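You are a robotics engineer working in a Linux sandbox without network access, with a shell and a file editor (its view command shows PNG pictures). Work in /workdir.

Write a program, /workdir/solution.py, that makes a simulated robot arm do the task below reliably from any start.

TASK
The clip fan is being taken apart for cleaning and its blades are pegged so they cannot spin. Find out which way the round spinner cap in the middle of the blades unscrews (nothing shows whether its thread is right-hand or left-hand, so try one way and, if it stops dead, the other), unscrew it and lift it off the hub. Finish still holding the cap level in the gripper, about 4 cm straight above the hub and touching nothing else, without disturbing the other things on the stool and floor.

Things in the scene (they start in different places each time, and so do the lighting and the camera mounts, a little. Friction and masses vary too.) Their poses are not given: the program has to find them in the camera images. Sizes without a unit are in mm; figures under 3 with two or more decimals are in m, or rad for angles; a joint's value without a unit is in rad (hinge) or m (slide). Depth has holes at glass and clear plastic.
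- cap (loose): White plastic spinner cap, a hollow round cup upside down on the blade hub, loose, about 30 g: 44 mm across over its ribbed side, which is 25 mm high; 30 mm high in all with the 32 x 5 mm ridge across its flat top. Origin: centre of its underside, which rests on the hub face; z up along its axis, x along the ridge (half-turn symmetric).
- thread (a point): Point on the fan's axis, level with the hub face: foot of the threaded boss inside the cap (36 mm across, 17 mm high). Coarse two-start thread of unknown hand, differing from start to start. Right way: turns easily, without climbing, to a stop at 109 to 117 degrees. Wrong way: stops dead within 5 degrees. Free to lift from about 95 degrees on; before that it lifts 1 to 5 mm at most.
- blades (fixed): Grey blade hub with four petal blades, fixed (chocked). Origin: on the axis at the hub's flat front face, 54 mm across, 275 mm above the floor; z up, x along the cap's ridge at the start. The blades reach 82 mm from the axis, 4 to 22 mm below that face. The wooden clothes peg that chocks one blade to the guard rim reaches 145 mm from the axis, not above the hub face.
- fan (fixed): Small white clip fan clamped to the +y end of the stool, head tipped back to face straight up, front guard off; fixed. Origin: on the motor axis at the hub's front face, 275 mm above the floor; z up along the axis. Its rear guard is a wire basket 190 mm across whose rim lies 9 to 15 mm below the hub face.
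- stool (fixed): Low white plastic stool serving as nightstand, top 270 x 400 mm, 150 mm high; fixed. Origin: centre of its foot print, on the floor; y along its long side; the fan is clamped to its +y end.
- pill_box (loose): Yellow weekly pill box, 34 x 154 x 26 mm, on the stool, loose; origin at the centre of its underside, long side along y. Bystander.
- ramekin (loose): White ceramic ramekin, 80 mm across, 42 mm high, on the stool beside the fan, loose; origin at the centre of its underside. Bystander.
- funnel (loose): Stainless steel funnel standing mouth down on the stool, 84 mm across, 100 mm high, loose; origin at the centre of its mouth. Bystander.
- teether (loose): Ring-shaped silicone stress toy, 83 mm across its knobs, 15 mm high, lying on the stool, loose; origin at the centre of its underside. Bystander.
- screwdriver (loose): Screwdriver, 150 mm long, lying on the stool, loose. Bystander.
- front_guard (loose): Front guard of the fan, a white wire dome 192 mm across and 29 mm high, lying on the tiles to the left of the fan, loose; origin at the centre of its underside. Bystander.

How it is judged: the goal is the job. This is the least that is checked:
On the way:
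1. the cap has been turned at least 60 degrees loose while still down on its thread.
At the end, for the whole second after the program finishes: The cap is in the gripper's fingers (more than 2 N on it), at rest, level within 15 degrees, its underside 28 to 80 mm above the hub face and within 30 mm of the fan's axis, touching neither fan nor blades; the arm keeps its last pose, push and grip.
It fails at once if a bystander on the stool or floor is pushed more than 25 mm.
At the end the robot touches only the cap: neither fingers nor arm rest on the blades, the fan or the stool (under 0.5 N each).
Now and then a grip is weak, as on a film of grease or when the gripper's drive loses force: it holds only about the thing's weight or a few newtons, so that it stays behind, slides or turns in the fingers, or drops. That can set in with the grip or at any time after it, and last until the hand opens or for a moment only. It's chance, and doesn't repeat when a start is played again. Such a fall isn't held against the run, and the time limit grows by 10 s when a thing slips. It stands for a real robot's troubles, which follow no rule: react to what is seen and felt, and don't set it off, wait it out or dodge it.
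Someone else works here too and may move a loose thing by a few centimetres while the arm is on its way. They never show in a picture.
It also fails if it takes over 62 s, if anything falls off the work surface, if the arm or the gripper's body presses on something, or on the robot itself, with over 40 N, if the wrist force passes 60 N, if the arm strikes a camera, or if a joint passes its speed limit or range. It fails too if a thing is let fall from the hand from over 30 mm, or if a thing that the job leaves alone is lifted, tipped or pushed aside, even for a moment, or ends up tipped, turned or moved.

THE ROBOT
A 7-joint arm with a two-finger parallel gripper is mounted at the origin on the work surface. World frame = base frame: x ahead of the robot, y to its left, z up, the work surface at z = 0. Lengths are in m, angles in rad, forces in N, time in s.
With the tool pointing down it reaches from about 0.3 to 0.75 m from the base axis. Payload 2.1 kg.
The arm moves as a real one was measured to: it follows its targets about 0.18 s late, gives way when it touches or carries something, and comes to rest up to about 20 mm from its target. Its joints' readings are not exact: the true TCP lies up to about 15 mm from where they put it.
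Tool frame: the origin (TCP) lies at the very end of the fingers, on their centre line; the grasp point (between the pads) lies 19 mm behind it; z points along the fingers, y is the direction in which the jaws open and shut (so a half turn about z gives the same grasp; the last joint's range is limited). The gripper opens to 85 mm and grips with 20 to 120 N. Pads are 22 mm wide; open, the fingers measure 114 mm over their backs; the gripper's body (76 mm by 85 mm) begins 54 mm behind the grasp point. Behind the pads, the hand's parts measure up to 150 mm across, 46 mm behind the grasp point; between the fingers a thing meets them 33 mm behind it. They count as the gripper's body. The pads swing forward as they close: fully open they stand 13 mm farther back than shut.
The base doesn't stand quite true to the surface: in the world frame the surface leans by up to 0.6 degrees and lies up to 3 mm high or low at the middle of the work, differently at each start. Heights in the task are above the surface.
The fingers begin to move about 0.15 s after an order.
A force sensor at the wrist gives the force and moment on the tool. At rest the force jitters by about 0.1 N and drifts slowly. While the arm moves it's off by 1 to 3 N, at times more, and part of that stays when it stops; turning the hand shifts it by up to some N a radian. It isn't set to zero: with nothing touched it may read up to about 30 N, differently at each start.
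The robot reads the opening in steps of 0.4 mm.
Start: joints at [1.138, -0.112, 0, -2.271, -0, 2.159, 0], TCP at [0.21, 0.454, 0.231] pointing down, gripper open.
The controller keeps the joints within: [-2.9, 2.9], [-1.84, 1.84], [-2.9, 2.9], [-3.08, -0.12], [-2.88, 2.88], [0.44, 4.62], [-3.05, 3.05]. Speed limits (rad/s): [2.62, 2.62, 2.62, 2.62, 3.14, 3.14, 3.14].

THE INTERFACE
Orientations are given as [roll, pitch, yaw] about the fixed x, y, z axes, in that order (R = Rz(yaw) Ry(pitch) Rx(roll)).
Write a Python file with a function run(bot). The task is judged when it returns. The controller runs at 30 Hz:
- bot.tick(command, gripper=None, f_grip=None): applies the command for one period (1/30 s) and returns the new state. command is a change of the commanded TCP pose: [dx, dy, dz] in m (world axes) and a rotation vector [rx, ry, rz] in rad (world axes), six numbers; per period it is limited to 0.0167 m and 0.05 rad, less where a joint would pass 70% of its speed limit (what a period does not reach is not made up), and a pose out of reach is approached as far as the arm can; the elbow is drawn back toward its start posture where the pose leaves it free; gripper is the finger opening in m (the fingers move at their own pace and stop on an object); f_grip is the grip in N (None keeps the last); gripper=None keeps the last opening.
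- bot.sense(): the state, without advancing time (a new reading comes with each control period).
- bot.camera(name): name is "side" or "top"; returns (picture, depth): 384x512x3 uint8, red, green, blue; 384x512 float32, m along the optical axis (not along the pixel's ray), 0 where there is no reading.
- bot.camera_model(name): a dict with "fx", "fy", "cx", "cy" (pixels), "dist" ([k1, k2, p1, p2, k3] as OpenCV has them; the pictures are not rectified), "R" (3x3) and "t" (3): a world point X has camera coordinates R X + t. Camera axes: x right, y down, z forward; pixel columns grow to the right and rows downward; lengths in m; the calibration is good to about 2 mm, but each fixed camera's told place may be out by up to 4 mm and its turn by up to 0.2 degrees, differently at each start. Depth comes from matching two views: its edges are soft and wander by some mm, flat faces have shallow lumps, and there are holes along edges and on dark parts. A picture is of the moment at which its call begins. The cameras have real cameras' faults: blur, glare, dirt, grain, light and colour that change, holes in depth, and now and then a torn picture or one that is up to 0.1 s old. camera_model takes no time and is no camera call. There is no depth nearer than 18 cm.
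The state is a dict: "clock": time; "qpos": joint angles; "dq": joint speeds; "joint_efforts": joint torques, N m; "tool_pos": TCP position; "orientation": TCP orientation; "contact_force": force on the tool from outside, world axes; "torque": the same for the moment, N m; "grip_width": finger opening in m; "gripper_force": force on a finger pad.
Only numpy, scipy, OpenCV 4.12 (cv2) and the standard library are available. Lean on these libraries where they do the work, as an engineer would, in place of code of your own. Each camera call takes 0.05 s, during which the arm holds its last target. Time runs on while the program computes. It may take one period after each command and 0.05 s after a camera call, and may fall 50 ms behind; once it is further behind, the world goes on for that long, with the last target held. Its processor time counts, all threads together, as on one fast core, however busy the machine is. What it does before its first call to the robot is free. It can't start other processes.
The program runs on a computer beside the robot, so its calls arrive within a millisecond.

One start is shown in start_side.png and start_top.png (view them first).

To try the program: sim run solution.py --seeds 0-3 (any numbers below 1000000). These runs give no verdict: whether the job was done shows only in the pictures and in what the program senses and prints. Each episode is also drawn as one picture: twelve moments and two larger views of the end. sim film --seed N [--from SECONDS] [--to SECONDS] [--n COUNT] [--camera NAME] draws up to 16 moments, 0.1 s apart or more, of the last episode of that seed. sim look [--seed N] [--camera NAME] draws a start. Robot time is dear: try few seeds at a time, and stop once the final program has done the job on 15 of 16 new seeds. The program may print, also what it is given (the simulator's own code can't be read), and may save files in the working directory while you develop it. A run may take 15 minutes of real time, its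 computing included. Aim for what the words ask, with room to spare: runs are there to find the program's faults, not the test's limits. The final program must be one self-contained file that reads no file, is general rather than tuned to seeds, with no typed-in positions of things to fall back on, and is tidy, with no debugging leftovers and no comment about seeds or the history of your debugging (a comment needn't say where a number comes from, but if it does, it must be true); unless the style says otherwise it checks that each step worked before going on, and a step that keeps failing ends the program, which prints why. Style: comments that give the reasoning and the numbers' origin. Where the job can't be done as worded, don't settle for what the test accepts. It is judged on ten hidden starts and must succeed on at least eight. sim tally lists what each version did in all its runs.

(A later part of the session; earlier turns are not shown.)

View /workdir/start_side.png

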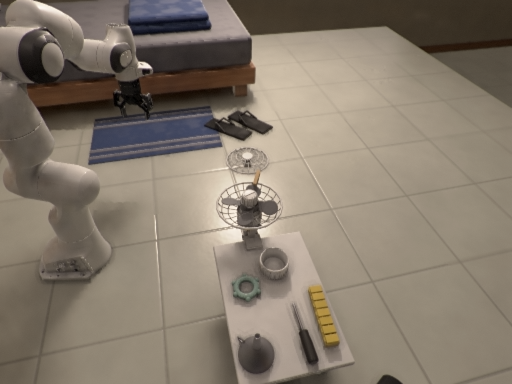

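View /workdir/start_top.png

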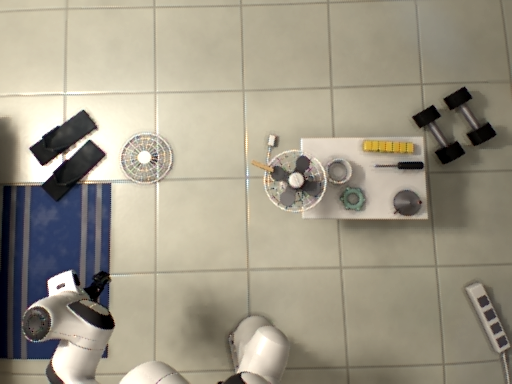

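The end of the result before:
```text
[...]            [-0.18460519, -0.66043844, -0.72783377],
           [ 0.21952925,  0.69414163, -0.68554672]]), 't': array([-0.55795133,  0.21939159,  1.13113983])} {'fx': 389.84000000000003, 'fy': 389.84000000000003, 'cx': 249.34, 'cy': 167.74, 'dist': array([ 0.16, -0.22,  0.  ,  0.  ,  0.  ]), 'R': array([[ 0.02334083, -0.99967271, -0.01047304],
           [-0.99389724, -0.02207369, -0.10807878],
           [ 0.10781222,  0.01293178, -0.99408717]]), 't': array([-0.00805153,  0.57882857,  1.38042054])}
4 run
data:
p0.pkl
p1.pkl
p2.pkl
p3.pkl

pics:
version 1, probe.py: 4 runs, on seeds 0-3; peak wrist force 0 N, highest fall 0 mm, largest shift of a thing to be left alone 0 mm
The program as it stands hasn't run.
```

```bash
cd /workdir; cat > v.py <<'E'
import pickle,cv2,numpy as np
def proj(m,X):
    r,_=cv2.Rodrigues(m['R']);K=np.array([[m['fx'],0,m['cx']],[0,m['fy'],m['cy']],[0,0,1]])
    return cv2.projectPoints(np.array(X,float).reshape(-1,3),r,m['t'],K,m['dist'])[0].reshape(-1,2)
def cloud(m,d):
    K=np.array([[m['fx'],0,m['cx']],[0,m['fy'],m['cy']],[0,0,1]])
    u,v=np.meshgrid(np.arange(512.),np.arange(384.))
    n=cv2.undistortPoints(np.stack([u,v],-1).reshape(-1,1,2),K,m['dist']).reshape(384,512,2)
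    P=np.concatenate([n,np.ones((384,512,1))],-1)*d[...,None]
    return (P-m['t'])@m['R']
if __name__=='__main__':
  rows=[]
  for k in range(4):
    D=pickle.load(open(f'data/p{k}.pkl','rb'))
    P=cloud(D['top_m'],D['top'][0][1]); ok=(D['top'][0][1]>0)&(P[...,2]>.288)&(P[...,2]<.33)&(P[...,0]>.35)&(abs(P[...,1])<.3)
    c=np.median(P[ok],0);print(c,ok.sum())
    row=[]
    for n in('top','side'):
        m=D[n+'_m'];print(n,-m['R'].T@m['t'])
        u,v=proj(m,c)[0].astype(int);s=np.s_[v-40:v+40,u-40:u+40]
        im,d=D[n][0];z=cloud(m,d)[...,2]
        zz=cv2.applyColorMap(np.clip((z-.22)/.1*255,0,255).astype(np.uint8),cv2.COLORMAP_JET);zz[d==0]=0
        row+=[cv2.resize(im[s][...,::-1],None,fx=5,fy=5,interpolation=cv2.INTER_CUBIC),cv2.resize(zz[s],None,fx=5,fy=5,interpolation=0)]
    rows.append(np.hstack(row))
  cv2.imwrite('o.png',np.vstack(rows))
E
python v.py
```

View /workdir/o.png

```text
[ 0.49095669 -0.12342044  0.2997052 ] 181
top [ 0.42665784 -0.0131233   1.43473311]
side [ 0.32668939 -0.80003832  0.94452762]
[ 0.64035211 -0.11899243  0.30005275] 153
top [ 0.433257   -0.0276649   1.41409902]
side [ 0.35667372 -0.8245469   0.95004833]
[ 0.5895366  -0.1083921   0.29968664] 147
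top [ 0.42407295 -0.0028483   1.43863956]
side [ 0.35043174 -0.80936591  0.98243559]
[0.50028565 0.07801922 0.29751854] 136
top [ 0.42898141 -0.00950808  1.43591957]
side [ 0.36368164 -0.80384013  0.96920859]
```

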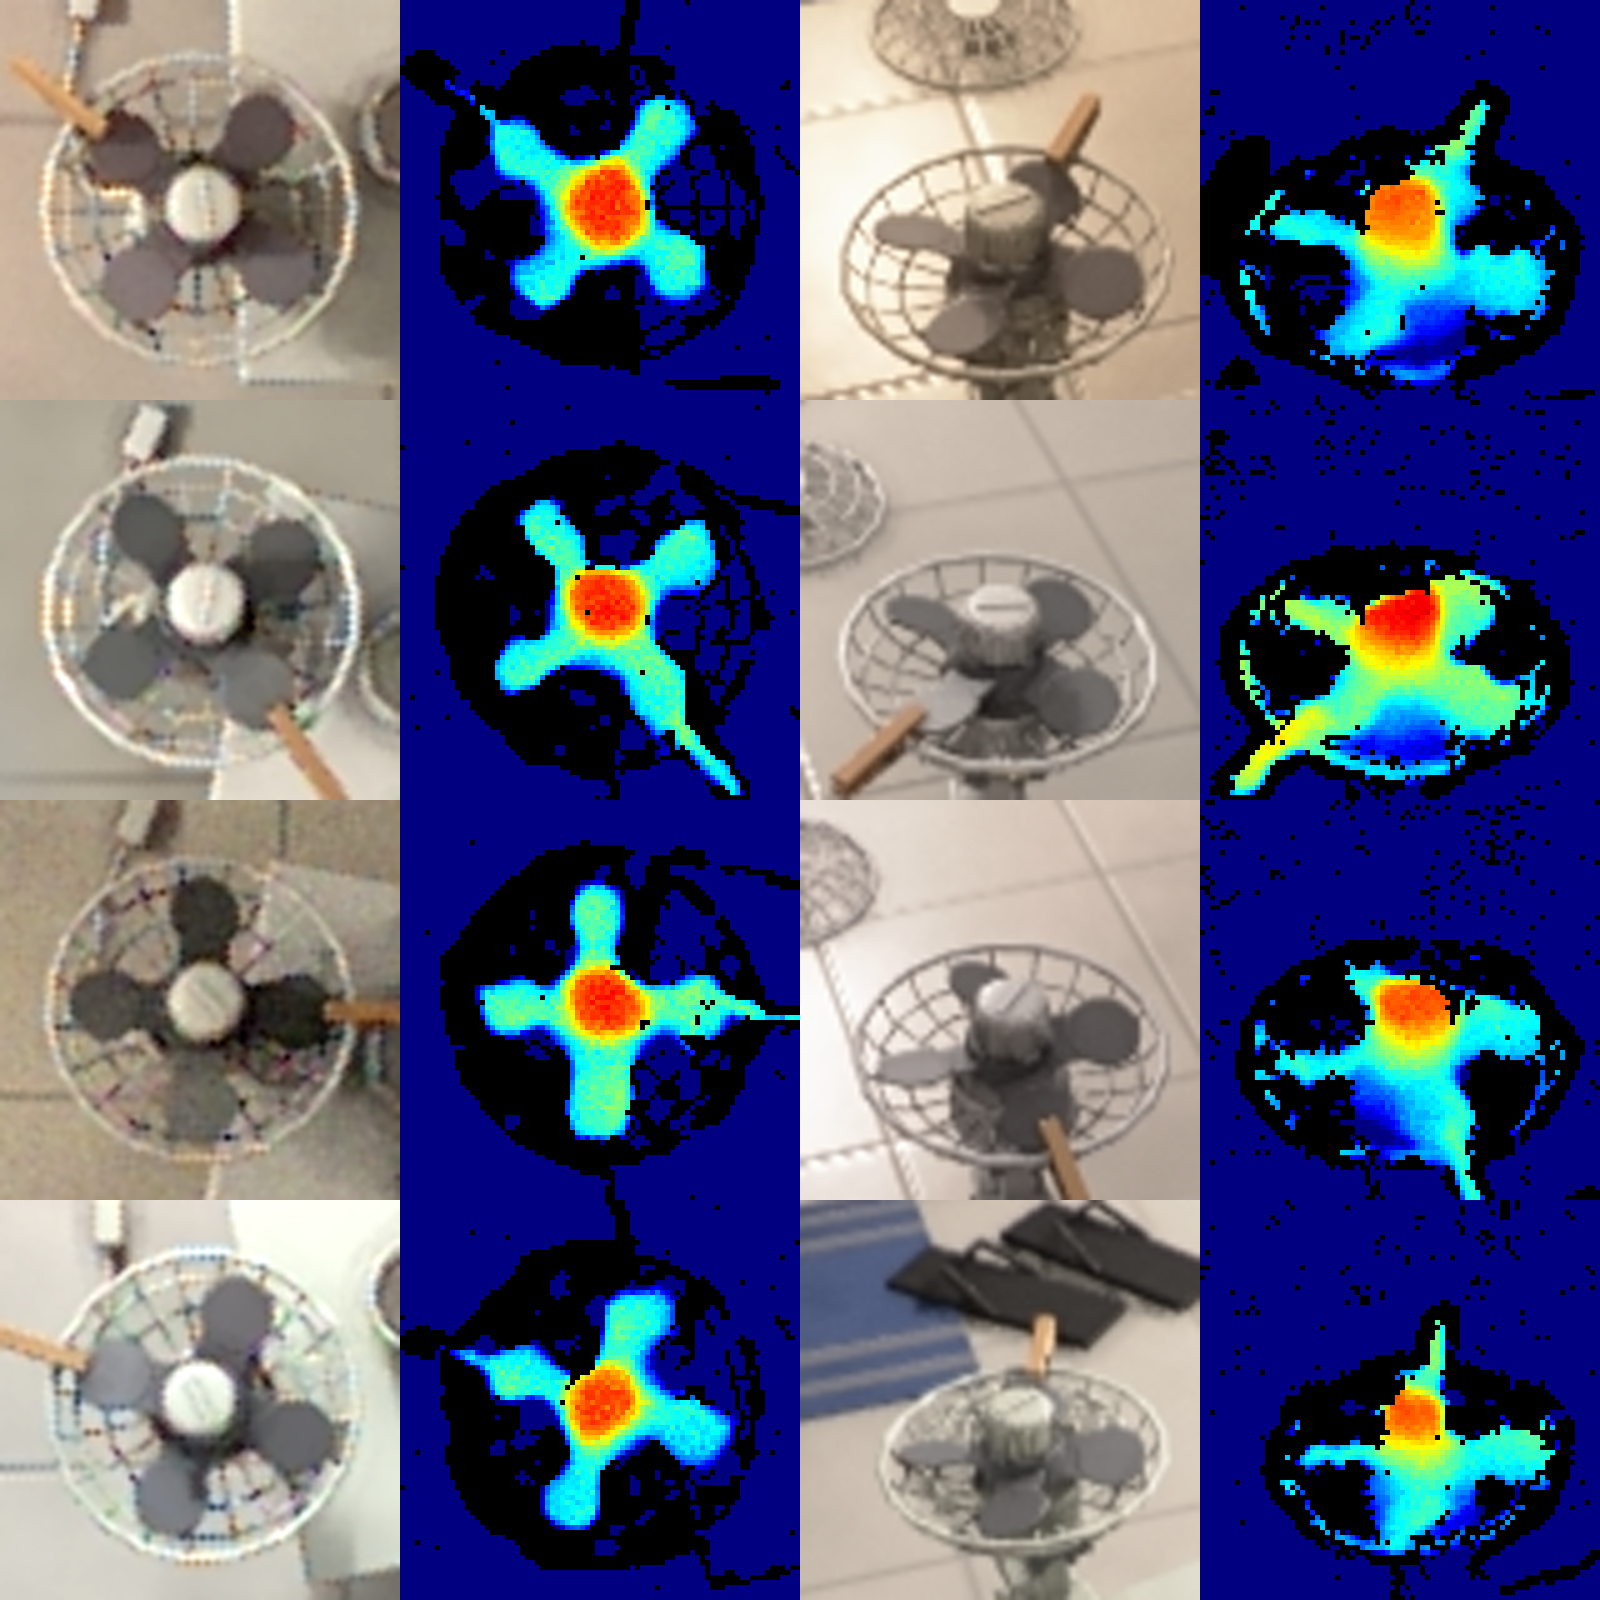

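```bash
cd /workdir; cat > exp1.py <<'E'
import numpy as np, pickle, os, cv2
from scipy.spatial.transform import Rotation as Ro
def cloud(m,d):
    K=np.array([[m['fx'],0,m['cx']],[0,m['fy'],m['cy']],[0,0,1]])
    u,v=np.meshgrid(np.arange(512.),np.arange(384.))
    n=cv2.undistortPoints(np.stack([u,v],-1).reshape(-1,1,2),K,m['dist']).reshape(384,512,2)
    P=np.concatenate([n,np.ones((384,512,1))],-1)*d[...,None]
    return (P-m['t'])@m['R']
def run(bot):
    log=[];ims={}
    d=bot.camera('top')[1];P=cloud(bot.camera_model('top'),d)
    ok=(d>0)&(P[...,2]>.288)&(P[...,2]<.33)&(P[...,0]>.35)&(abs(P[...,1])<.3)
    c=np.median(P[ok],0);print(c)
    s=bot.sense()
    S=dict(p=s['tool_pos'].copy(),yaw=s['orientation'][2],s=s,tag='')
    def tick(dp=(0,0,0),dy=0,g=None,f=None,tilt=(0,0)):
        S['p']=S['p']+dp;S['yaw']+=dy
        s=S['s']=bot.tick([*dp,*tilt,dy],g,f)
        log.append(dict(s,cp=S['p'].copy(),cy=S['yaw'],tag=S['tag']));return s
    def mv(dp,dy,T,g=None):
        n=int(T*30);u=np.linspace(0,1,n+1);w=np.diff(u**3*(10-15*u+6*u*u))
        for a in w: tick(np.array(dp)*a,dy*a,g)
    def wait(T,g=None,f=None):
        for _ in range(int(T*30)):tick(g=g,f=f)
    def servo(p,T):
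        for _ in range(int(T*30)):tick((p-S['s']['tool_pos'])*.06)
    def snap(t): ims[t]=[bot.camera(n) for n in('top','side')]+[S['s']]
    def F(): return np.mean([l['contact_force'] for l in log[-5:]],0)
    try:
        az=np.arctan2(c[1],c[0])
        mv([0,0,.13],0,1,0)
        tgt=np.array([c[0],c[1],.345])
        mv(tgt-S['p'],az+np.pi/2-S['yaw'],2.5);wait(.6);print('err',S['s']['tool_pos']-tgt,S['s']['orientation'],S['s']['qpos'])
        S['tag']='servo';servo(tgt,1.2);wait(.3);print('err',S['s']['tool_pos']-tgt);snap('hover')
        f0=F();S['tag']='touch'
        for i in range(150):
            s=tick([0,0,-.0006])
            if s['contact_force'][2]-f0[2]>6:break
        wait(.5);pt=S['s']['tool_pos'].copy();print('touch',pt,F()-f0);snap('touch')
        S['tag']='up';mv([0,0,.015],0,.5);wait(1,.085)
        servo(pt-[0,0,.020],1.8);wait(.3);f0=F();S['tag']='close';snap('open')
        wait(1.5,0,20);print('closed',S['s']['tool_pos'],F()-f0,S['s']['grip_width'])
        S['tag']='adm'
        for i in range(45):
            e=S['s']['contact_force']-f0;tick([e[0]*4e-5,e[1]*4e-5,0])
        print('closed',S['s']['tool_pos'],F()-f0,S['s']['grip_width'])
        S['tag']='open';wait(.8,.085);mv([0,0,0],-np.pi/2,1.5);wait(.5);f0=F();S['tag']='close'
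        wait(1.5,0,20);print('closed',S['s']['tool_pos'],F()-f0,S['s']['grip_width'])
        S['tag']='adm'
        for i in range(45):
            e=S['s']['contact_force']-f0;tick([e[0]*4e-5,e[1]*4e-5,0])
        print('closed',S['s']['tool_pos'],F()-f0,S['s']['grip_width'])
        wait(.5,0,40);snap('grip')
        t0=S['s']['torque'][2];y0=S['s']['orientation'][2]
        for sg in(1,-1):
            S['tag']='turn%d'%sg
            for i in range(130):
                s=tick(dy=sg*.02)
                if -sg*(s['torque'][2]-t0)>.5:break
            wait(.5);a=S['s']['orientation'][2]-y0;print('turned',np.degrees(a),S['s']['torque'][2]-t0,F()-f0)
            if abs(a)>1:break
        S['tag']='back';mv([0,0,0],-sg*.1,.4);wait(.4);snap('turned');f0=F();S['tag']='lift'
        for i in range(60):
            s=tick([0,0,.00075])
            if s['contact_force'][2]-f0[2]<-12:break
        wait(1);snap('end');print(S['s'])
    finally:
        pickle.dump((log,ims,c,bot.camera_model('top'),bot.camera_model('side')),open('data/e_%d.pkl'%round(c[0]*1e4),'wb'))
E
sim run exp1.py --seeds 0-1; ls data pics; python -c "import matplotlib"
```

```text
seed 0: ran (32.15 s)
  peaks (forces smoothed over 0.04 s; joint_speed as a share of its limit): {'wrist_N': 9.56, 'joint_speed': 0.47}
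  printed:
    [ 0.64189143 -0.11694393  0.2979329 ]
    err [-0.00637178  0.01359795 -0.00617779] [ 3.13816057 -0.01022749  1.38074529] [ 0.2209378   0.28905436 -0.45554855 -1.5107243   0.13890384  1.77295138
     -1.62646506]
    err [ 2.51517393e-04 -3.07328261e-05 -2.51849371e-04]
    touch [ 0.64252424 -0.11803958  0.31513342] [-2.20479875  0.63109202  7.04623946]
    closed [ 0.64527033 -0.11775999  0.29588929] [-0.29613094  0.27422525  1.10016595] 0.04334
    closed [ 0.64526861 -0.11773472  0.29587171] [-0.38393048  0.14272902  1.97060423] 0.04334
    closed [ 0.64345566 -0.12540198  0.29626908] [ 0.01198024 -1.73622602  3.46957127] 0.04334
    closed [ 0.64345113 -0.12552848  0.29636699] [ 0.15406033 -1.19329851  3.70143859] 0.04334
    turned 19.677776778656533 -1.3687530547819744 [-0.20601575 -1.55881684  3.61436694]
    turned -116.06820573128836 1.2836817998332821 [ 0.23640424 -0.86283358  1.17676826]
    {'clock': 30.75, 'qpos': array([-0.14548262,  0.31888913, -0.05425915, -1.53750976,  0.01383835,
            1.85332163,  1.78781122]), 'dq': array([-0.01000306, -0.00011383,  0.01135792, -0.00074338, -0.00301939,
            0.00011205, -0.0001679 ]), 'joint_efforts': array([ -0.95324638, -48.60991061,   0.95107196,  29.4554295 ,
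             0.7095636 ,   1.7164981 ,   0.29364439]), 'tool_pos': array([ 0.6441085 , -0.12572114,  0.29776358]), 'orientation': array([ 3.13985666, -0.00419597, -1.9887165 ]), 'contact_force': array([  5.51145796,   3.30820857, -19.89569046]), 'torque': array([-0.47950285, -0.9016511 ,  0.70638644]), 'gripper_force': 41.68878732249141, 'grip_width': 0.042158}
seed 1: ran (30.78 s)
  peaks (forces smoothed over 0.04 s; joint_speed as a share of its limit): {'wrist_N': 10.78, 'joint_speed': 0.48}
  printed:
    [0.50317517 0.07569887 0.29650362]
    err [-0.00759759 -0.00077539 -0.00321638] [-3.1313104   0.00998224  1.70605085] [ 0.57740653 -0.19432085 -0.39054878 -2.05102422 -0.08652004  1.85910281
     -1.48699062]
    err [7.02740280e-04 1.70738854e-05 7.33826346e-05]
    touch [0.50804891 0.07601044 0.31199959] [-2.06023278 -0.3749133   6.60963813]
    closed [0.51181141 0.0766221  0.29334203] [0.18310824 0.27235478 2.97193794] 0.04334
    closed [0.5118149  0.07663287 0.2933634 ] [0.15116617 0.10566051 2.72992973] 0.04334
    closed [0.51206373 0.07184147 0.29308609] [ 0.09661059 -1.0174363   1.95399629] 0.04334
    closed [0.51206076 0.0718034  0.29308815] [ 0.05683554 -0.7449086   2.01903745] 0.04334
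    turned 124.89429578208853 -1.3377419189388837 [-1.18566809 -1.77505279  3.15422564]
    {'clock': 29.3833, 'qpos': array([ 0.18197034, -0.11449924, -0.03989693, -2.10652922, -0.01094509,
            1.99101518, -2.3246818 ]), 'dq': array([-0.00648059,  0.00090459,  0.00523941, -0.00023331, -0.00077375,
            0.00042824, -0.00074682]), 'joint_efforts': array([  0.16536915, -32.93705454,   2.27745492,  29.27870827,
             1.17475756,   1.69111553,  -0.40949239]), 'tool_pos': array([0.51282116, 0.07123446, 0.2940978 ]), 'orientation': array([-3.1370682 ,  0.00320157,  2.47149661]), 'contact_force': array([  5.36139768,  -6.41045885, -13.01433774]), 'torque': array([-0.32950678, -1.3327331 , -0.91677118]), 'gripper_force': 41.819157258141786, 'grip_width': 0.042158}
seed 0 drawn, picture: /workdir/pics/film_6_0.png
seed 1 drawn, picture: /workdir/pics/film_6_1.png
2 run
data:
e_5032.pkl
e_6419.pkl
p0.pkl
p1.pkl
p2.pkl
p3.pkl

pics:
film_6_0.png
film_6_1.png
Traceback (most recent call last):
  File "<string>", line 1, in <module>
    import matplotlib
ModuleNotFoundError: No module named 'matplotlib'
```

View /workdir/pics/film_6_0.png

```bash
cd /workdir; cat > pl.py <<'E'
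import pickle,sys,numpy as np,cv2
def plot(log,out,t0=0,t1=99):
    log=[l for l in log if t0<=l['clock']<=t1]
    t=np.array([l['clock'] for l in log]);A=lambda k:np.array([l[k] for l in log])
    p=A('tool_pos');F=A('contact_force');T=A('torque');o=A('orientation')
    yaw=np.unwrap(o[:,2])
    pan=[('pos mm',(p-np.median(p,0))*1e3),('cmd-pos mm',(A('cp')-p)*1e3),('F',F-F[0]),('T',T-T[0]),('yaw',np.degrees(yaw)[:,None]),('cy-yaw',np.degrees(A('cy')-yaw)[:,None]),('w,gf',np.c_[A('grip_width')*1e3,A('gripper_force')])]
    W,H=1500,190;im=np.full((H*len(pan),W,3),255,np.uint8);X=lambda t_:60+(t_-t[0])/(t[-1]-t[0])*(W-70)
    for i,(n,y) in enumerate(pan):
        lo,hi=y.min(),y.max()+1e-6
        for s in range(int(t[0])+1,int(t[-1])+1):
            cv2.line(im,(int(X(s)),i*H),(int(X(s)),i*H+H),(230,)*3);cv2.putText(im,str(s),(int(X(s)),i*H+H-2),0,.35,(90,)*3)
        for v in np.linspace(lo,hi,5):
            yy=int(i*H+H-12-(v-lo)/(hi-lo)*(H-24));cv2.line(im,(60,yy),(W,yy),(230,)*3);cv2.putText(im,'%.2f'%v,(0,yy),0,.4,(0,0,0))
        for j in range(y.shape[1]):
            cv2.polylines(im,[np.c_[X(t),i*H+H-12-(y[:,j]-lo)/(hi-lo)*(H-24)].astype(np.int32)],False,[(0,0,255),(0,160,0),(255,0,0)][j],1,16)
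        cv2.putText(im,n,(70,i*H+14),0,.5,(0,0,0))
    for a,b in zip(log,log[1:]):
        if a['tag']!=b['tag']:cv2.putText(im,b['tag'],(int(X(b['clock'])),30),0,.4,(120,0,120))
    cv2.imwrite(out,im)
if __name__=='__main__':
    plot(pickle.load(open(sys.argv[1],'rb'))[0],sys.argv[2],*map(float,sys.argv[3:]))
E
python pl.py data/e_6419.pkl o.png 4; python pl.py data/e_5032.pkl o2.png 4
```

View /workdir/o.png

View /workdir/o2.png

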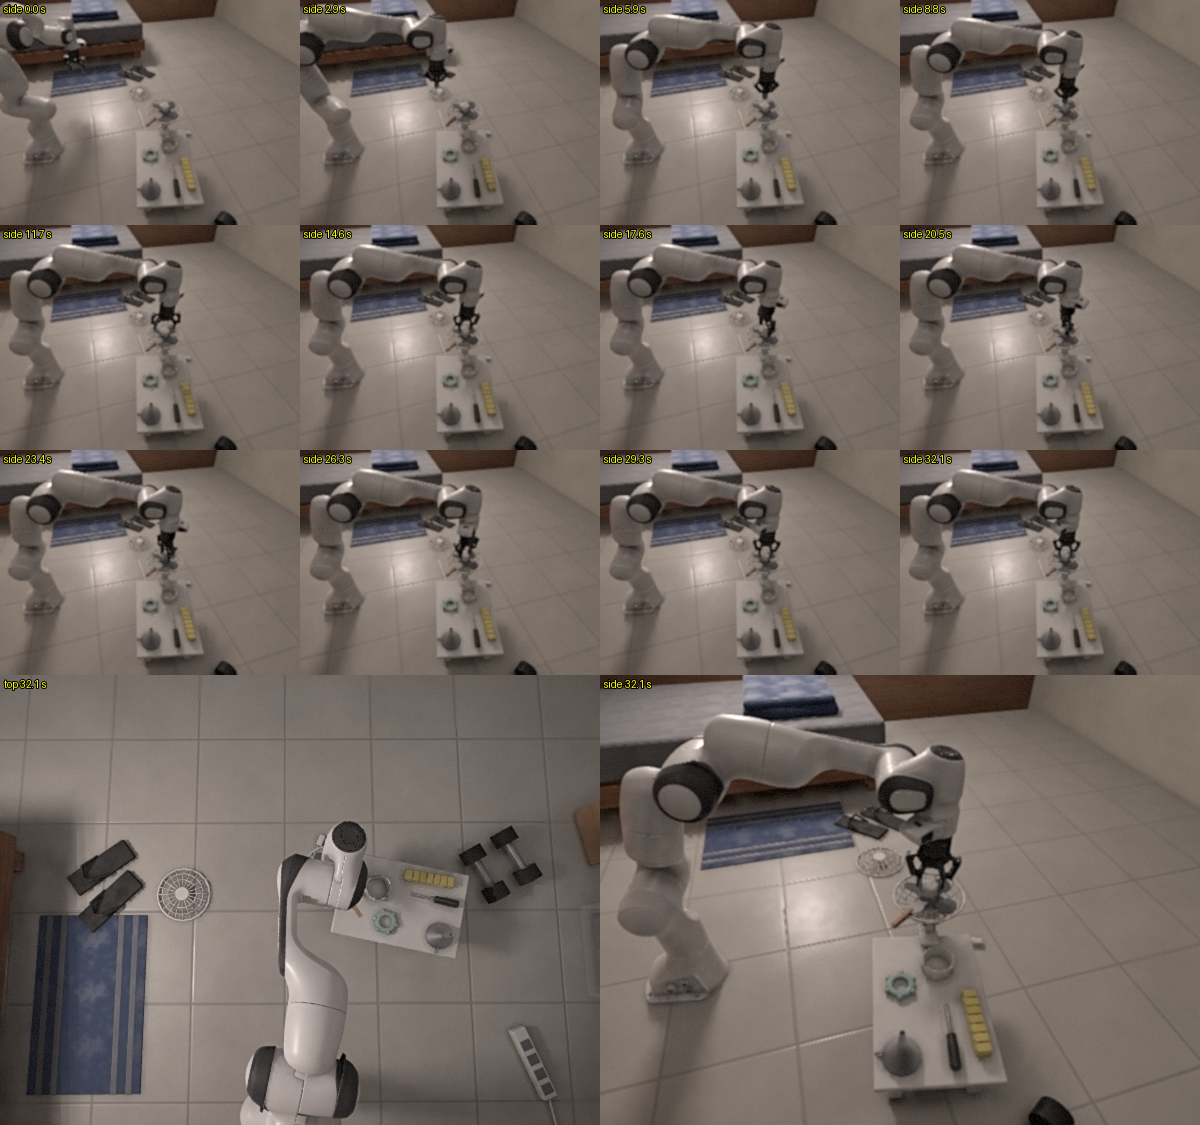

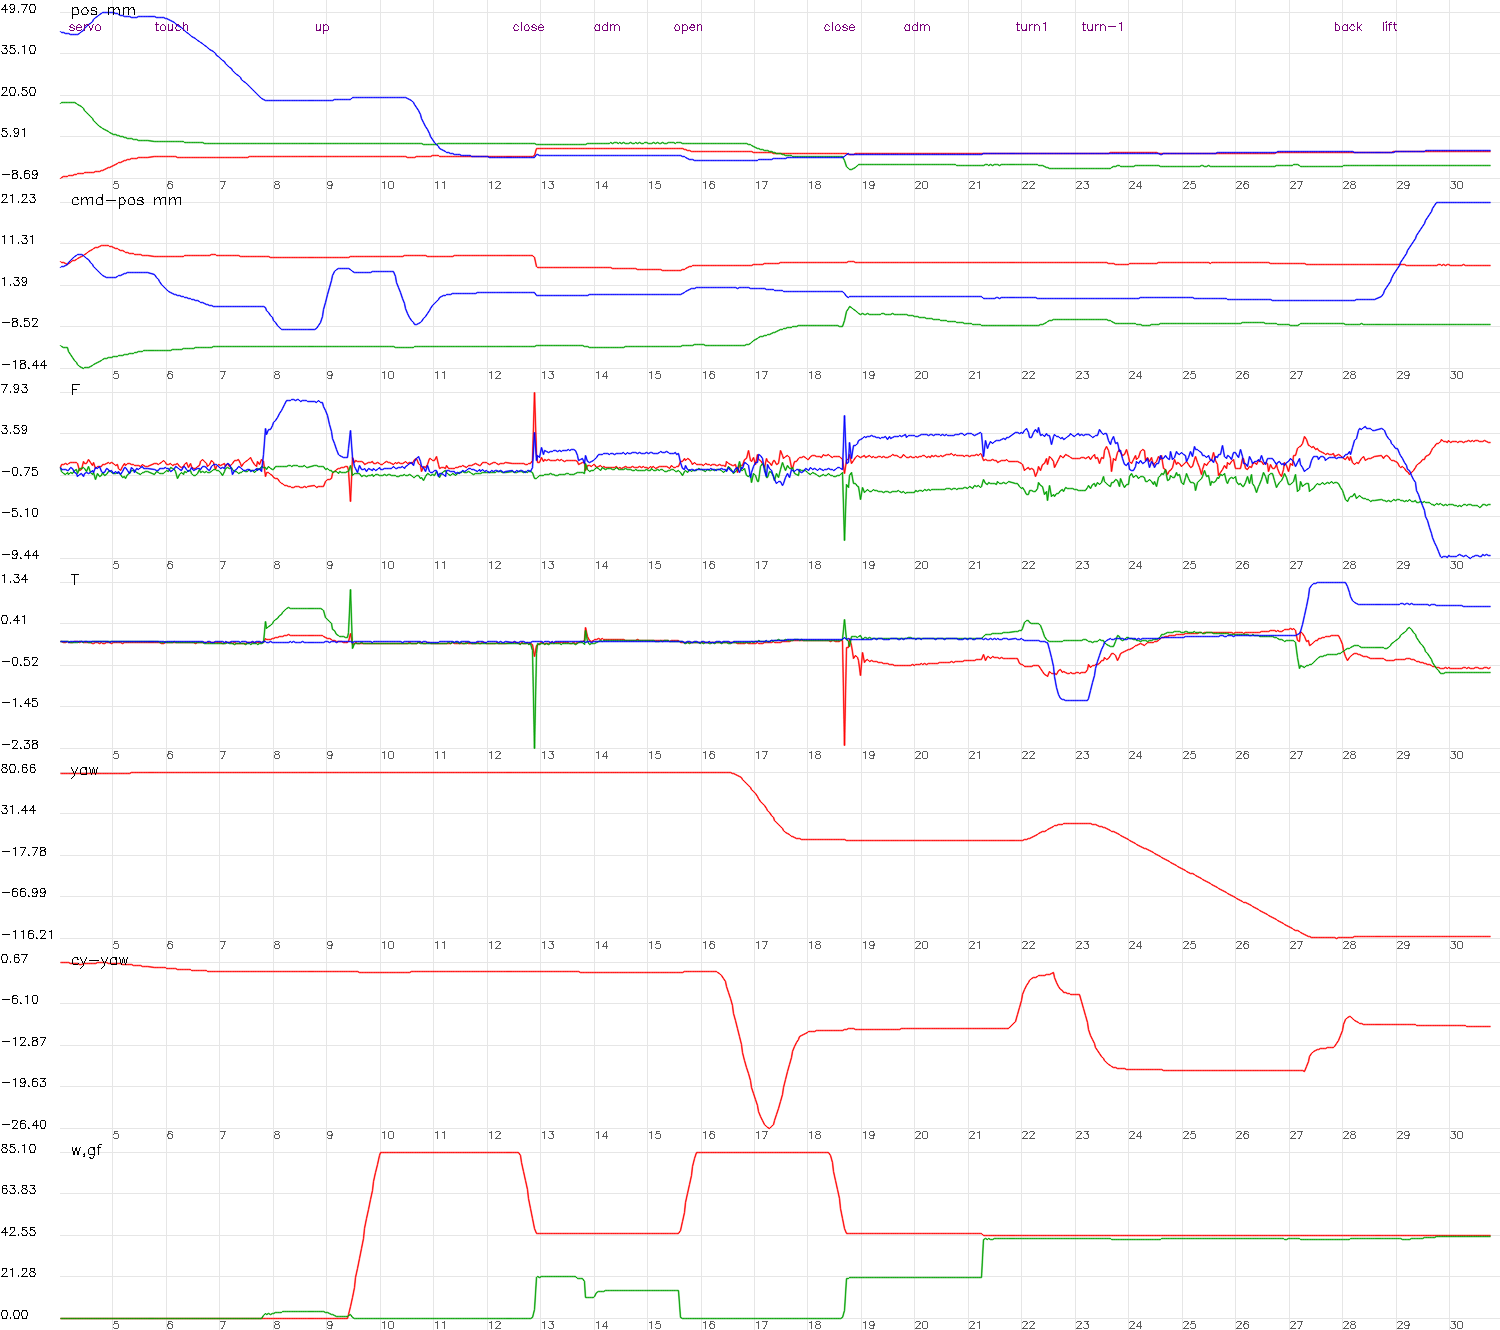

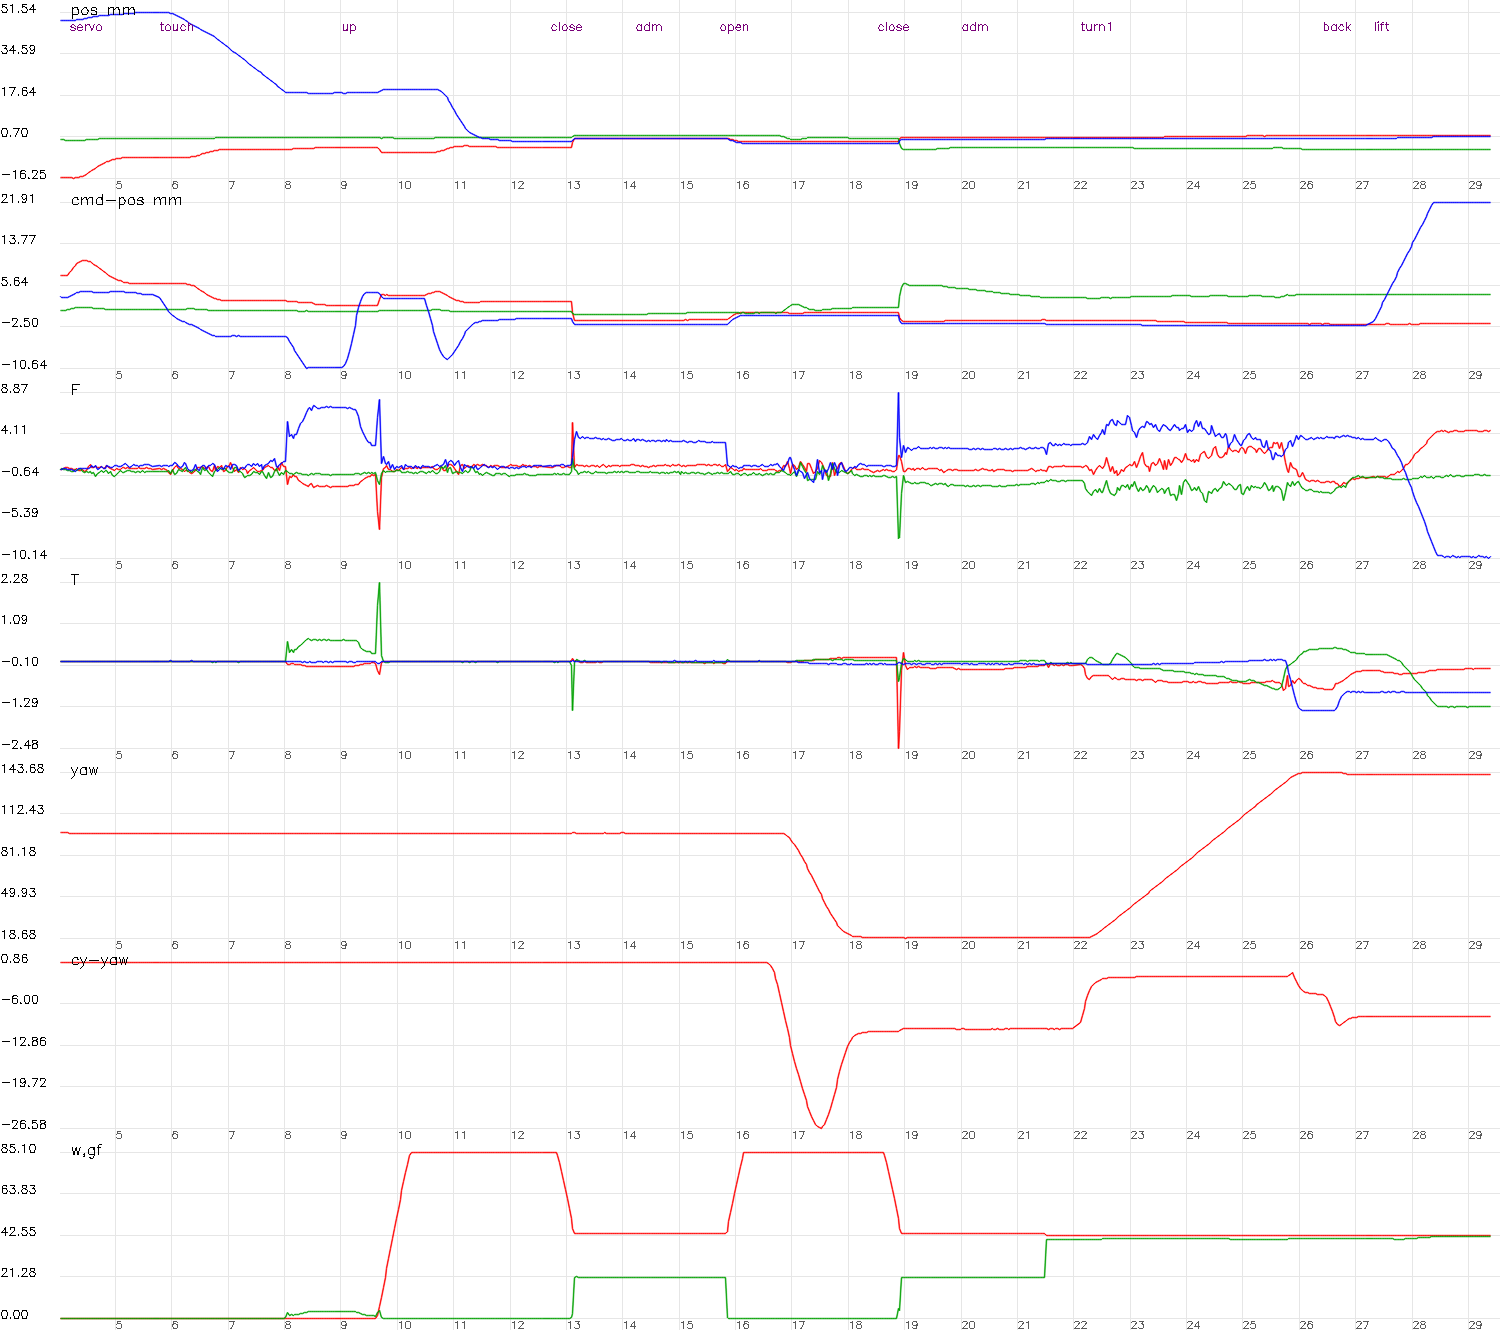

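```bash
cd /workdir; cat > d.py <<'E'
import pickle,numpy as np,cv2
from v import *
np.set_printoptions(precision=2,suppress=True,linewidth=200)
log=pickle.load(open('data/e_6419.pkl','rb'))[0]
for l in log:
    if 21.7<l['clock']<23.7 or 26.9<l['clock']<28.4: print('%.2f'%l['clock'],np.degrees([l['cy'],l['orientation'][2]]),l['torque']-log[0]['torque'],l['contact_force']-log[0]['contact_force'])
rows=[]
for f in('6419','5032'):
    log,ims,c,mt,ms=pickle.load(open(f'data/e_{f}.pkl','rb'))
    u,v=proj(ms,c)[0].astype(int);s=np.s_[v-32:v+22,u-27:u+27]
    rows.append(np.hstack([cv2.resize(ims[k][1][0][s][...,::-1],None,fx=5,fy=5,interpolation=cv2.INTER_CUBIC) for k in ims]))
    r=[]
    for k in ims:
        d=ims[k][1][1];z=cloud(ms,d)[...,2]
        zz=cv2.applyColorMap(np.clip((z-.24)/.12*255,0,255).astype(np.uint8),cv2.COLORMAP_JET);zz[d==0]=0
        r.append(cv2.resize(zz[s],None,fx=5,fy=5,interpolation=0))
    rows.append(np.hstack(r))
cv2.imwrite('o.png',np.vstack(rows))
E
python d.py
```

View /workdir/o.png

```text
21.72 [-10.33  -0.11] [-0.43  0.21  0.06] [ 0.19 -0.94  3.34]
21.75 [-10.33  -0.11] [-0.43  0.2   0.05] [ 0.03 -0.69  3.29]
21.88 [-9.18 -0.12] [-0.43  0.22  0.06] [ 0.02 -0.93  3.81]
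21.92 [-8.03 -0.12] [-0.43  0.22  0.05] [ 0.   -0.92  3.83]
21.95 [-6.89 -0.11] [-0.55  0.25  0.05] [-0.06 -1.29  3.66]
21.98 [-5.74 -0.1 ] [-0.56  0.25  0.05] [-0.16 -1.43  3.79]
22.02 [-4.6  -0.02] [-0.56  0.31  0.04] [-0.27 -1.32  3.75]
22.05 [-3.45  0.29] [-0.6   0.44  0.03] [-0.94 -1.61  4.03]
22.08 [-2.3   0.82] [-0.61  0.48  0.03] [-0.66 -2.03  4.24]
22.12 [-1.16  1.51] [-0.62  0.47  0.03] [-0.63 -2.04  3.83]
22.15 [-0.01  2.32] [-0.61  0.44  0.02] [-0.84 -1.63  3.33]
22.18 [1.13 3.22] [-0.61  0.43  0.02] [-0.72 -1.67  3.24]
22.22 [2.28 4.19] [-0.59  0.42  0.02] [-0.81 -1.75  3.78]
22.25 [3.43 5.21] [-0.58  0.42  0.03] [-1.59 -1.81  4.15]
22.28 [4.57 6.26] [-0.58  0.42  0.02] [-1.03 -1.48  3.86]
22.32 [5.72 7.33] [-0.59  0.41  0.01] [-0.45 -0.84  4.32]
22.35 [6.86 8.42] [-0.66  0.36  0.01] [-0.96 -1.11  3.51]
22.38 [8.01 9.52] [-0.73  0.25 -0.01] [-0.3  -1.29  3.64]
22.42 [ 9.16 10.63] [-0.78  0.12 -0.01] [-0.23 -2.03  3.43]
22.45 [10.3  11.74] [-0.82  0.06 -0.02] [ 0.31 -1.77  3.7 ]
22.48 [11.45 12.85] [-0.84  0.03 -0.02] [-0.26 -2.69  3.54]
22.52 [12.59 13.95] [-0.73  0.01 -0.18] [ 0.51 -1.15  3.48]
22.55 [13.74 14.97] [-0.77  0.   -0.36] [ 0.31 -2.3   2.6 ]
22.58 [14.88 15.9 ] [-0.78  0.02 -0.56] [ 0.01 -2.06  3.39]
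22.62 [14.88 16.76] [-0.78  0.01 -0.8 ] [-0.62 -2.26  3.57]
22.65 [14.88 17.55] [-0.78  0.02 -1.03] [-0.13 -2.    3.37]
22.68 [14.88 18.22] [-0.7  0.  -1.2] [ 0.25 -2.01  3.41]
22.72 [14.88 18.66] [-0.69  0.   -1.28] [ 0.61 -1.71  3.18]
22.75 [14.88 18.94] [-0.74  0.02 -1.3 ] [ 0.48 -1.59  3.34]
22.78 [14.88 19.13] [-0.73  0.02 -1.31] [ 0.48 -1.76  3.05]
22.82 [14.88 19.26] [-0.75  0.03 -1.32] [ 0.75 -1.3   3.18]
22.85 [14.88 19.35] [-0.76  0.04 -1.33] [ 0.68 -1.43  3.36]
22.88 [14.88 19.41] [-0.76  0.04 -1.32] [ 0.55 -1.4   3.46]
22.92 [14.88 19.46] [-0.75  0.04 -1.32] [ 0.43 -1.5   3.66]
22.95 [14.88 19.5 ] [-0.76  0.04 -1.32] [ 0.35 -1.45  3.49]
22.98 [14.88 19.52] [-0.76  0.03 -1.31] [ 0.34 -1.6   3.43]
23.02 [14.88 19.54] [-0.75  0.03 -1.32] [ 0.38 -1.58  3.65]
23.05 [14.88 19.55] [-0.75  0.04 -1.32] [ 0.3  -1.69  3.73]
23.08 [14.88 19.56] [-0.76  0.04 -1.32] [ 0.37 -1.65  3.54]
23.12 [13.74 19.57] [-0.75  0.03 -1.33] [ 0.49 -1.66  3.56]
23.15 [12.59 19.57] [-0.75  0.05 -1.33] [ 0.46 -1.62  3.5 ]
23.18 [11.45 19.57] [-0.76  0.05 -1.34] [ 0.34 -1.71  3.61]
23.22 [10.3  19.57] [-0.69  0.02 -1.33] [ 0.46 -1.37  3.57]
23.25 [ 9.16 19.51] [-0.58  0.01 -1.27] [ 0.56 -1.13  3.66]
23.28 [ 8.01 19.27] [-0.64  0.01 -1.1 ] [ 0.28 -1.5   3.47]
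23.32 [ 6.86 18.89] [-0.59 -0.01 -0.92] [ 0.6  -1.08  3.31]
23.35 [ 5.72 18.41] [-0.6  -0.   -0.75] [ 0.74 -0.94  3.38]
23.38 [ 4.57 17.86] [-0.58  0.01 -0.6 ] [ 0.38 -1.27  3.54]
23.42 [ 3.43 17.24] [-0.56  0.01 -0.45] [ 0.43 -0.86  3.53]
23.45 [ 2.28 16.57] [-0.54  0.06 -0.31] [-0.15 -1.04  4.08]
23.48 [ 1.13 15.86] [-0.49  0.04 -0.19] [ 0.46 -0.82  3.83]
23.52 [-0.01 15.11] [-0.48  0.03 -0.09] [ 0.31 -0.16  3.57]
23.55 [-1.16 14.31] [-0.41 -0.02 -0.02] [ 1.14 -0.69  3.71]
23.58 [-2.3  13.46] [-0.45 -0.05  0.02] [ 1.56 -0.96  3.67]
23.62 [-3.45 12.55] [-0.43 -0.09  0.04] [ 1.13 -1.18  2.97]
23.65 [-4.6 11.6] [-0.36 -0.11  0.06] [ 0.31 -1.22  2.54]
23.68 [-5.74 10.61] [-0.32 -0.1   0.05] [-1.   -0.8   2.99]
26.92 [-116.9   -99.89] [0.22 0.02 0.14] [-0.13  0.13  0.34]
26.95 [-118.04 -101.03] [0.22 0.04 0.14] [-0.35 -0.26  0.66]
26.98 [-119.19 -102.17] [0.23 0.04 0.13] [-1.02 -1.08  0.74]
27.02 [-120.33 -103.32] [0.23 0.03 0.14] [-0.16 -1.06  1.07]
27.05 [-121.48 -104.47] [0.23 0.03 0.13] [-0.35 -0.84  0.86]
27.08 [-122.62 -105.61] [0.23 0.03 0.13] [ 0.67 -0.76  0.77]
27.12 [-123.77 -106.76] [ 0.19 -0.    0.14] [0.7  0.06 0.26]
27.15 [-124.92 -107.9 ] [-0.02 -0.34  0.16] [ 1.37 -1.72  0.71]
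27.18 [-126.06 -109.03] [-0.06 -0.59  0.17] [ 1.54 -1.6   1.09]
27.22 [-127.21 -110.17] [ 0.18 -0.54  0.22] [ 1.57 -0.69  0.48]
27.25 [-128.35 -111.25] [ 0.13 -0.55  0.38] [ 1.9  -1.29  0.17]
27.28 [-129.5  -112.25] [ 0.07 -0.57  0.57] [ 2.59 -1.07 -0.24]
27.32 [-129.5  -113.17] [-0.04 -0.53  0.79] [ 2.31 -0.93 -0.03]
27.35 [-129.5  -114.02] [-0.02 -0.52  1.01] [ 1.67 -0.91  0.1 ]
27.38 [-129.5  -114.73] [-0.15 -0.51  1.19] [ 1.69 -1.78  0.18]
27.42 [-129.5 -115.2] [-0.11 -0.5   1.26] [ 1.49 -1.57  0.92]
27.45 [-129.5 -115.5] [-0.08 -0.45  1.29] [ 1.62 -1.48  1.28]
27.48 [-129.5  -115.71] [-0.03 -0.41  1.31] [ 1.25 -1.19  1.31]
27.52 [-129.5  -115.85] [-0.03 -0.38  1.32] [ 1.43 -0.96  1.32]
27.55 [-129.5  -115.94] [ 0.01 -0.35  1.33] [ 1.13 -0.99  1.  ]
27.58 [-129.5  -116.02] [ 0.01 -0.33  1.32] [ 1.06 -0.98  1.28]
27.62 [-129.5  -116.07] [ 0.04 -0.32  1.33] [ 0.95 -0.86  1.27]
27.65 [-129.5 -116.1] [ 0.05 -0.3   1.33] [ 0.82 -1.    1.2 ]
27.68 [-129.5  -116.13] [ 0.06 -0.3   1.33] [ 0.81 -0.96  0.93]
27.72 [-129.5  -116.15] [ 0.06 -0.29  1.33] [ 0.83 -0.82  1.07]
27.75 [-129.5  -116.17] [ 0.05 -0.28  1.33] [ 0.75 -0.95  1.23]
27.78 [-129.5  -116.18] [ 0.08 -0.27  1.33] [ 0.75 -0.76  1.22]
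27.82 [-129.47 -116.19] [ 0.07 -0.27  1.32] [ 0.81 -0.88  1.22]
27.85 [-129.3 -116.2] [ 0.08 -0.28  1.33] [ 0.56 -0.87  1.15]
27.88 [-128.91 -116.21] [ 0.07 -0.27  1.33] [ 0.68 -0.85  1.07]
27.92 [-128.3  -116.21] [ 0.07 -0.27  1.33] [ 0.71 -0.93  1.21]
27.95 [-127.51 -116.21] [-0.01 -0.25  1.33] [ 0.63 -1.31  1.25]
27.98 [-126.64 -116.2 ] [-0.11 -0.22  1.33] [ 0.4  -1.64  1.18]
28.02 [-125.76 -116.2 ] [-0.25 -0.2   1.33] [ 0.39 -1.94  1.21]
28.05 [-124.97 -116.19] [-0.39 -0.16  1.32] [ 0.22 -2.55  1.46]
28.08 [-124.36 -116.06] [-0.47 -0.14  1.23] [ 0.54 -2.78  1.52]
28.12 [-123.97 -115.81] [-0.41 -0.15  1.1 ] [ 0.1  -2.45  1.8 ]
28.15 [-123.8  -115.51] [-0.38 -0.12  1.  ] [ 0.55 -2.29  1.55]
28.18 [-123.77 -115.19] [-0.35 -0.09  0.91] [-0.04 -2.33  2.29]
28.22 [-123.77 -114.91] [-0.32 -0.07  0.87] [-0.28 -1.99  3.  ]
28.25 [-123.77 -114.69] [-0.32 -0.08  0.84] [-0.11 -2.46  3.17]
28.28 [-123.77 -114.53] [-0.34 -0.09  0.84] [-0.14 -2.32  3.98]
28.32 [-123.77 -114.42] [-0.35 -0.1   0.83] [ 0.06 -2.22  4.23]
28.35 [-123.77 -114.34] [-0.38 -0.13  0.83] [ 0.3  -2.45  4.16]
28.38 [-123.77 -114.29] [-0.38 -0.13  0.83] [ 0.51 -2.54  4.33]
```

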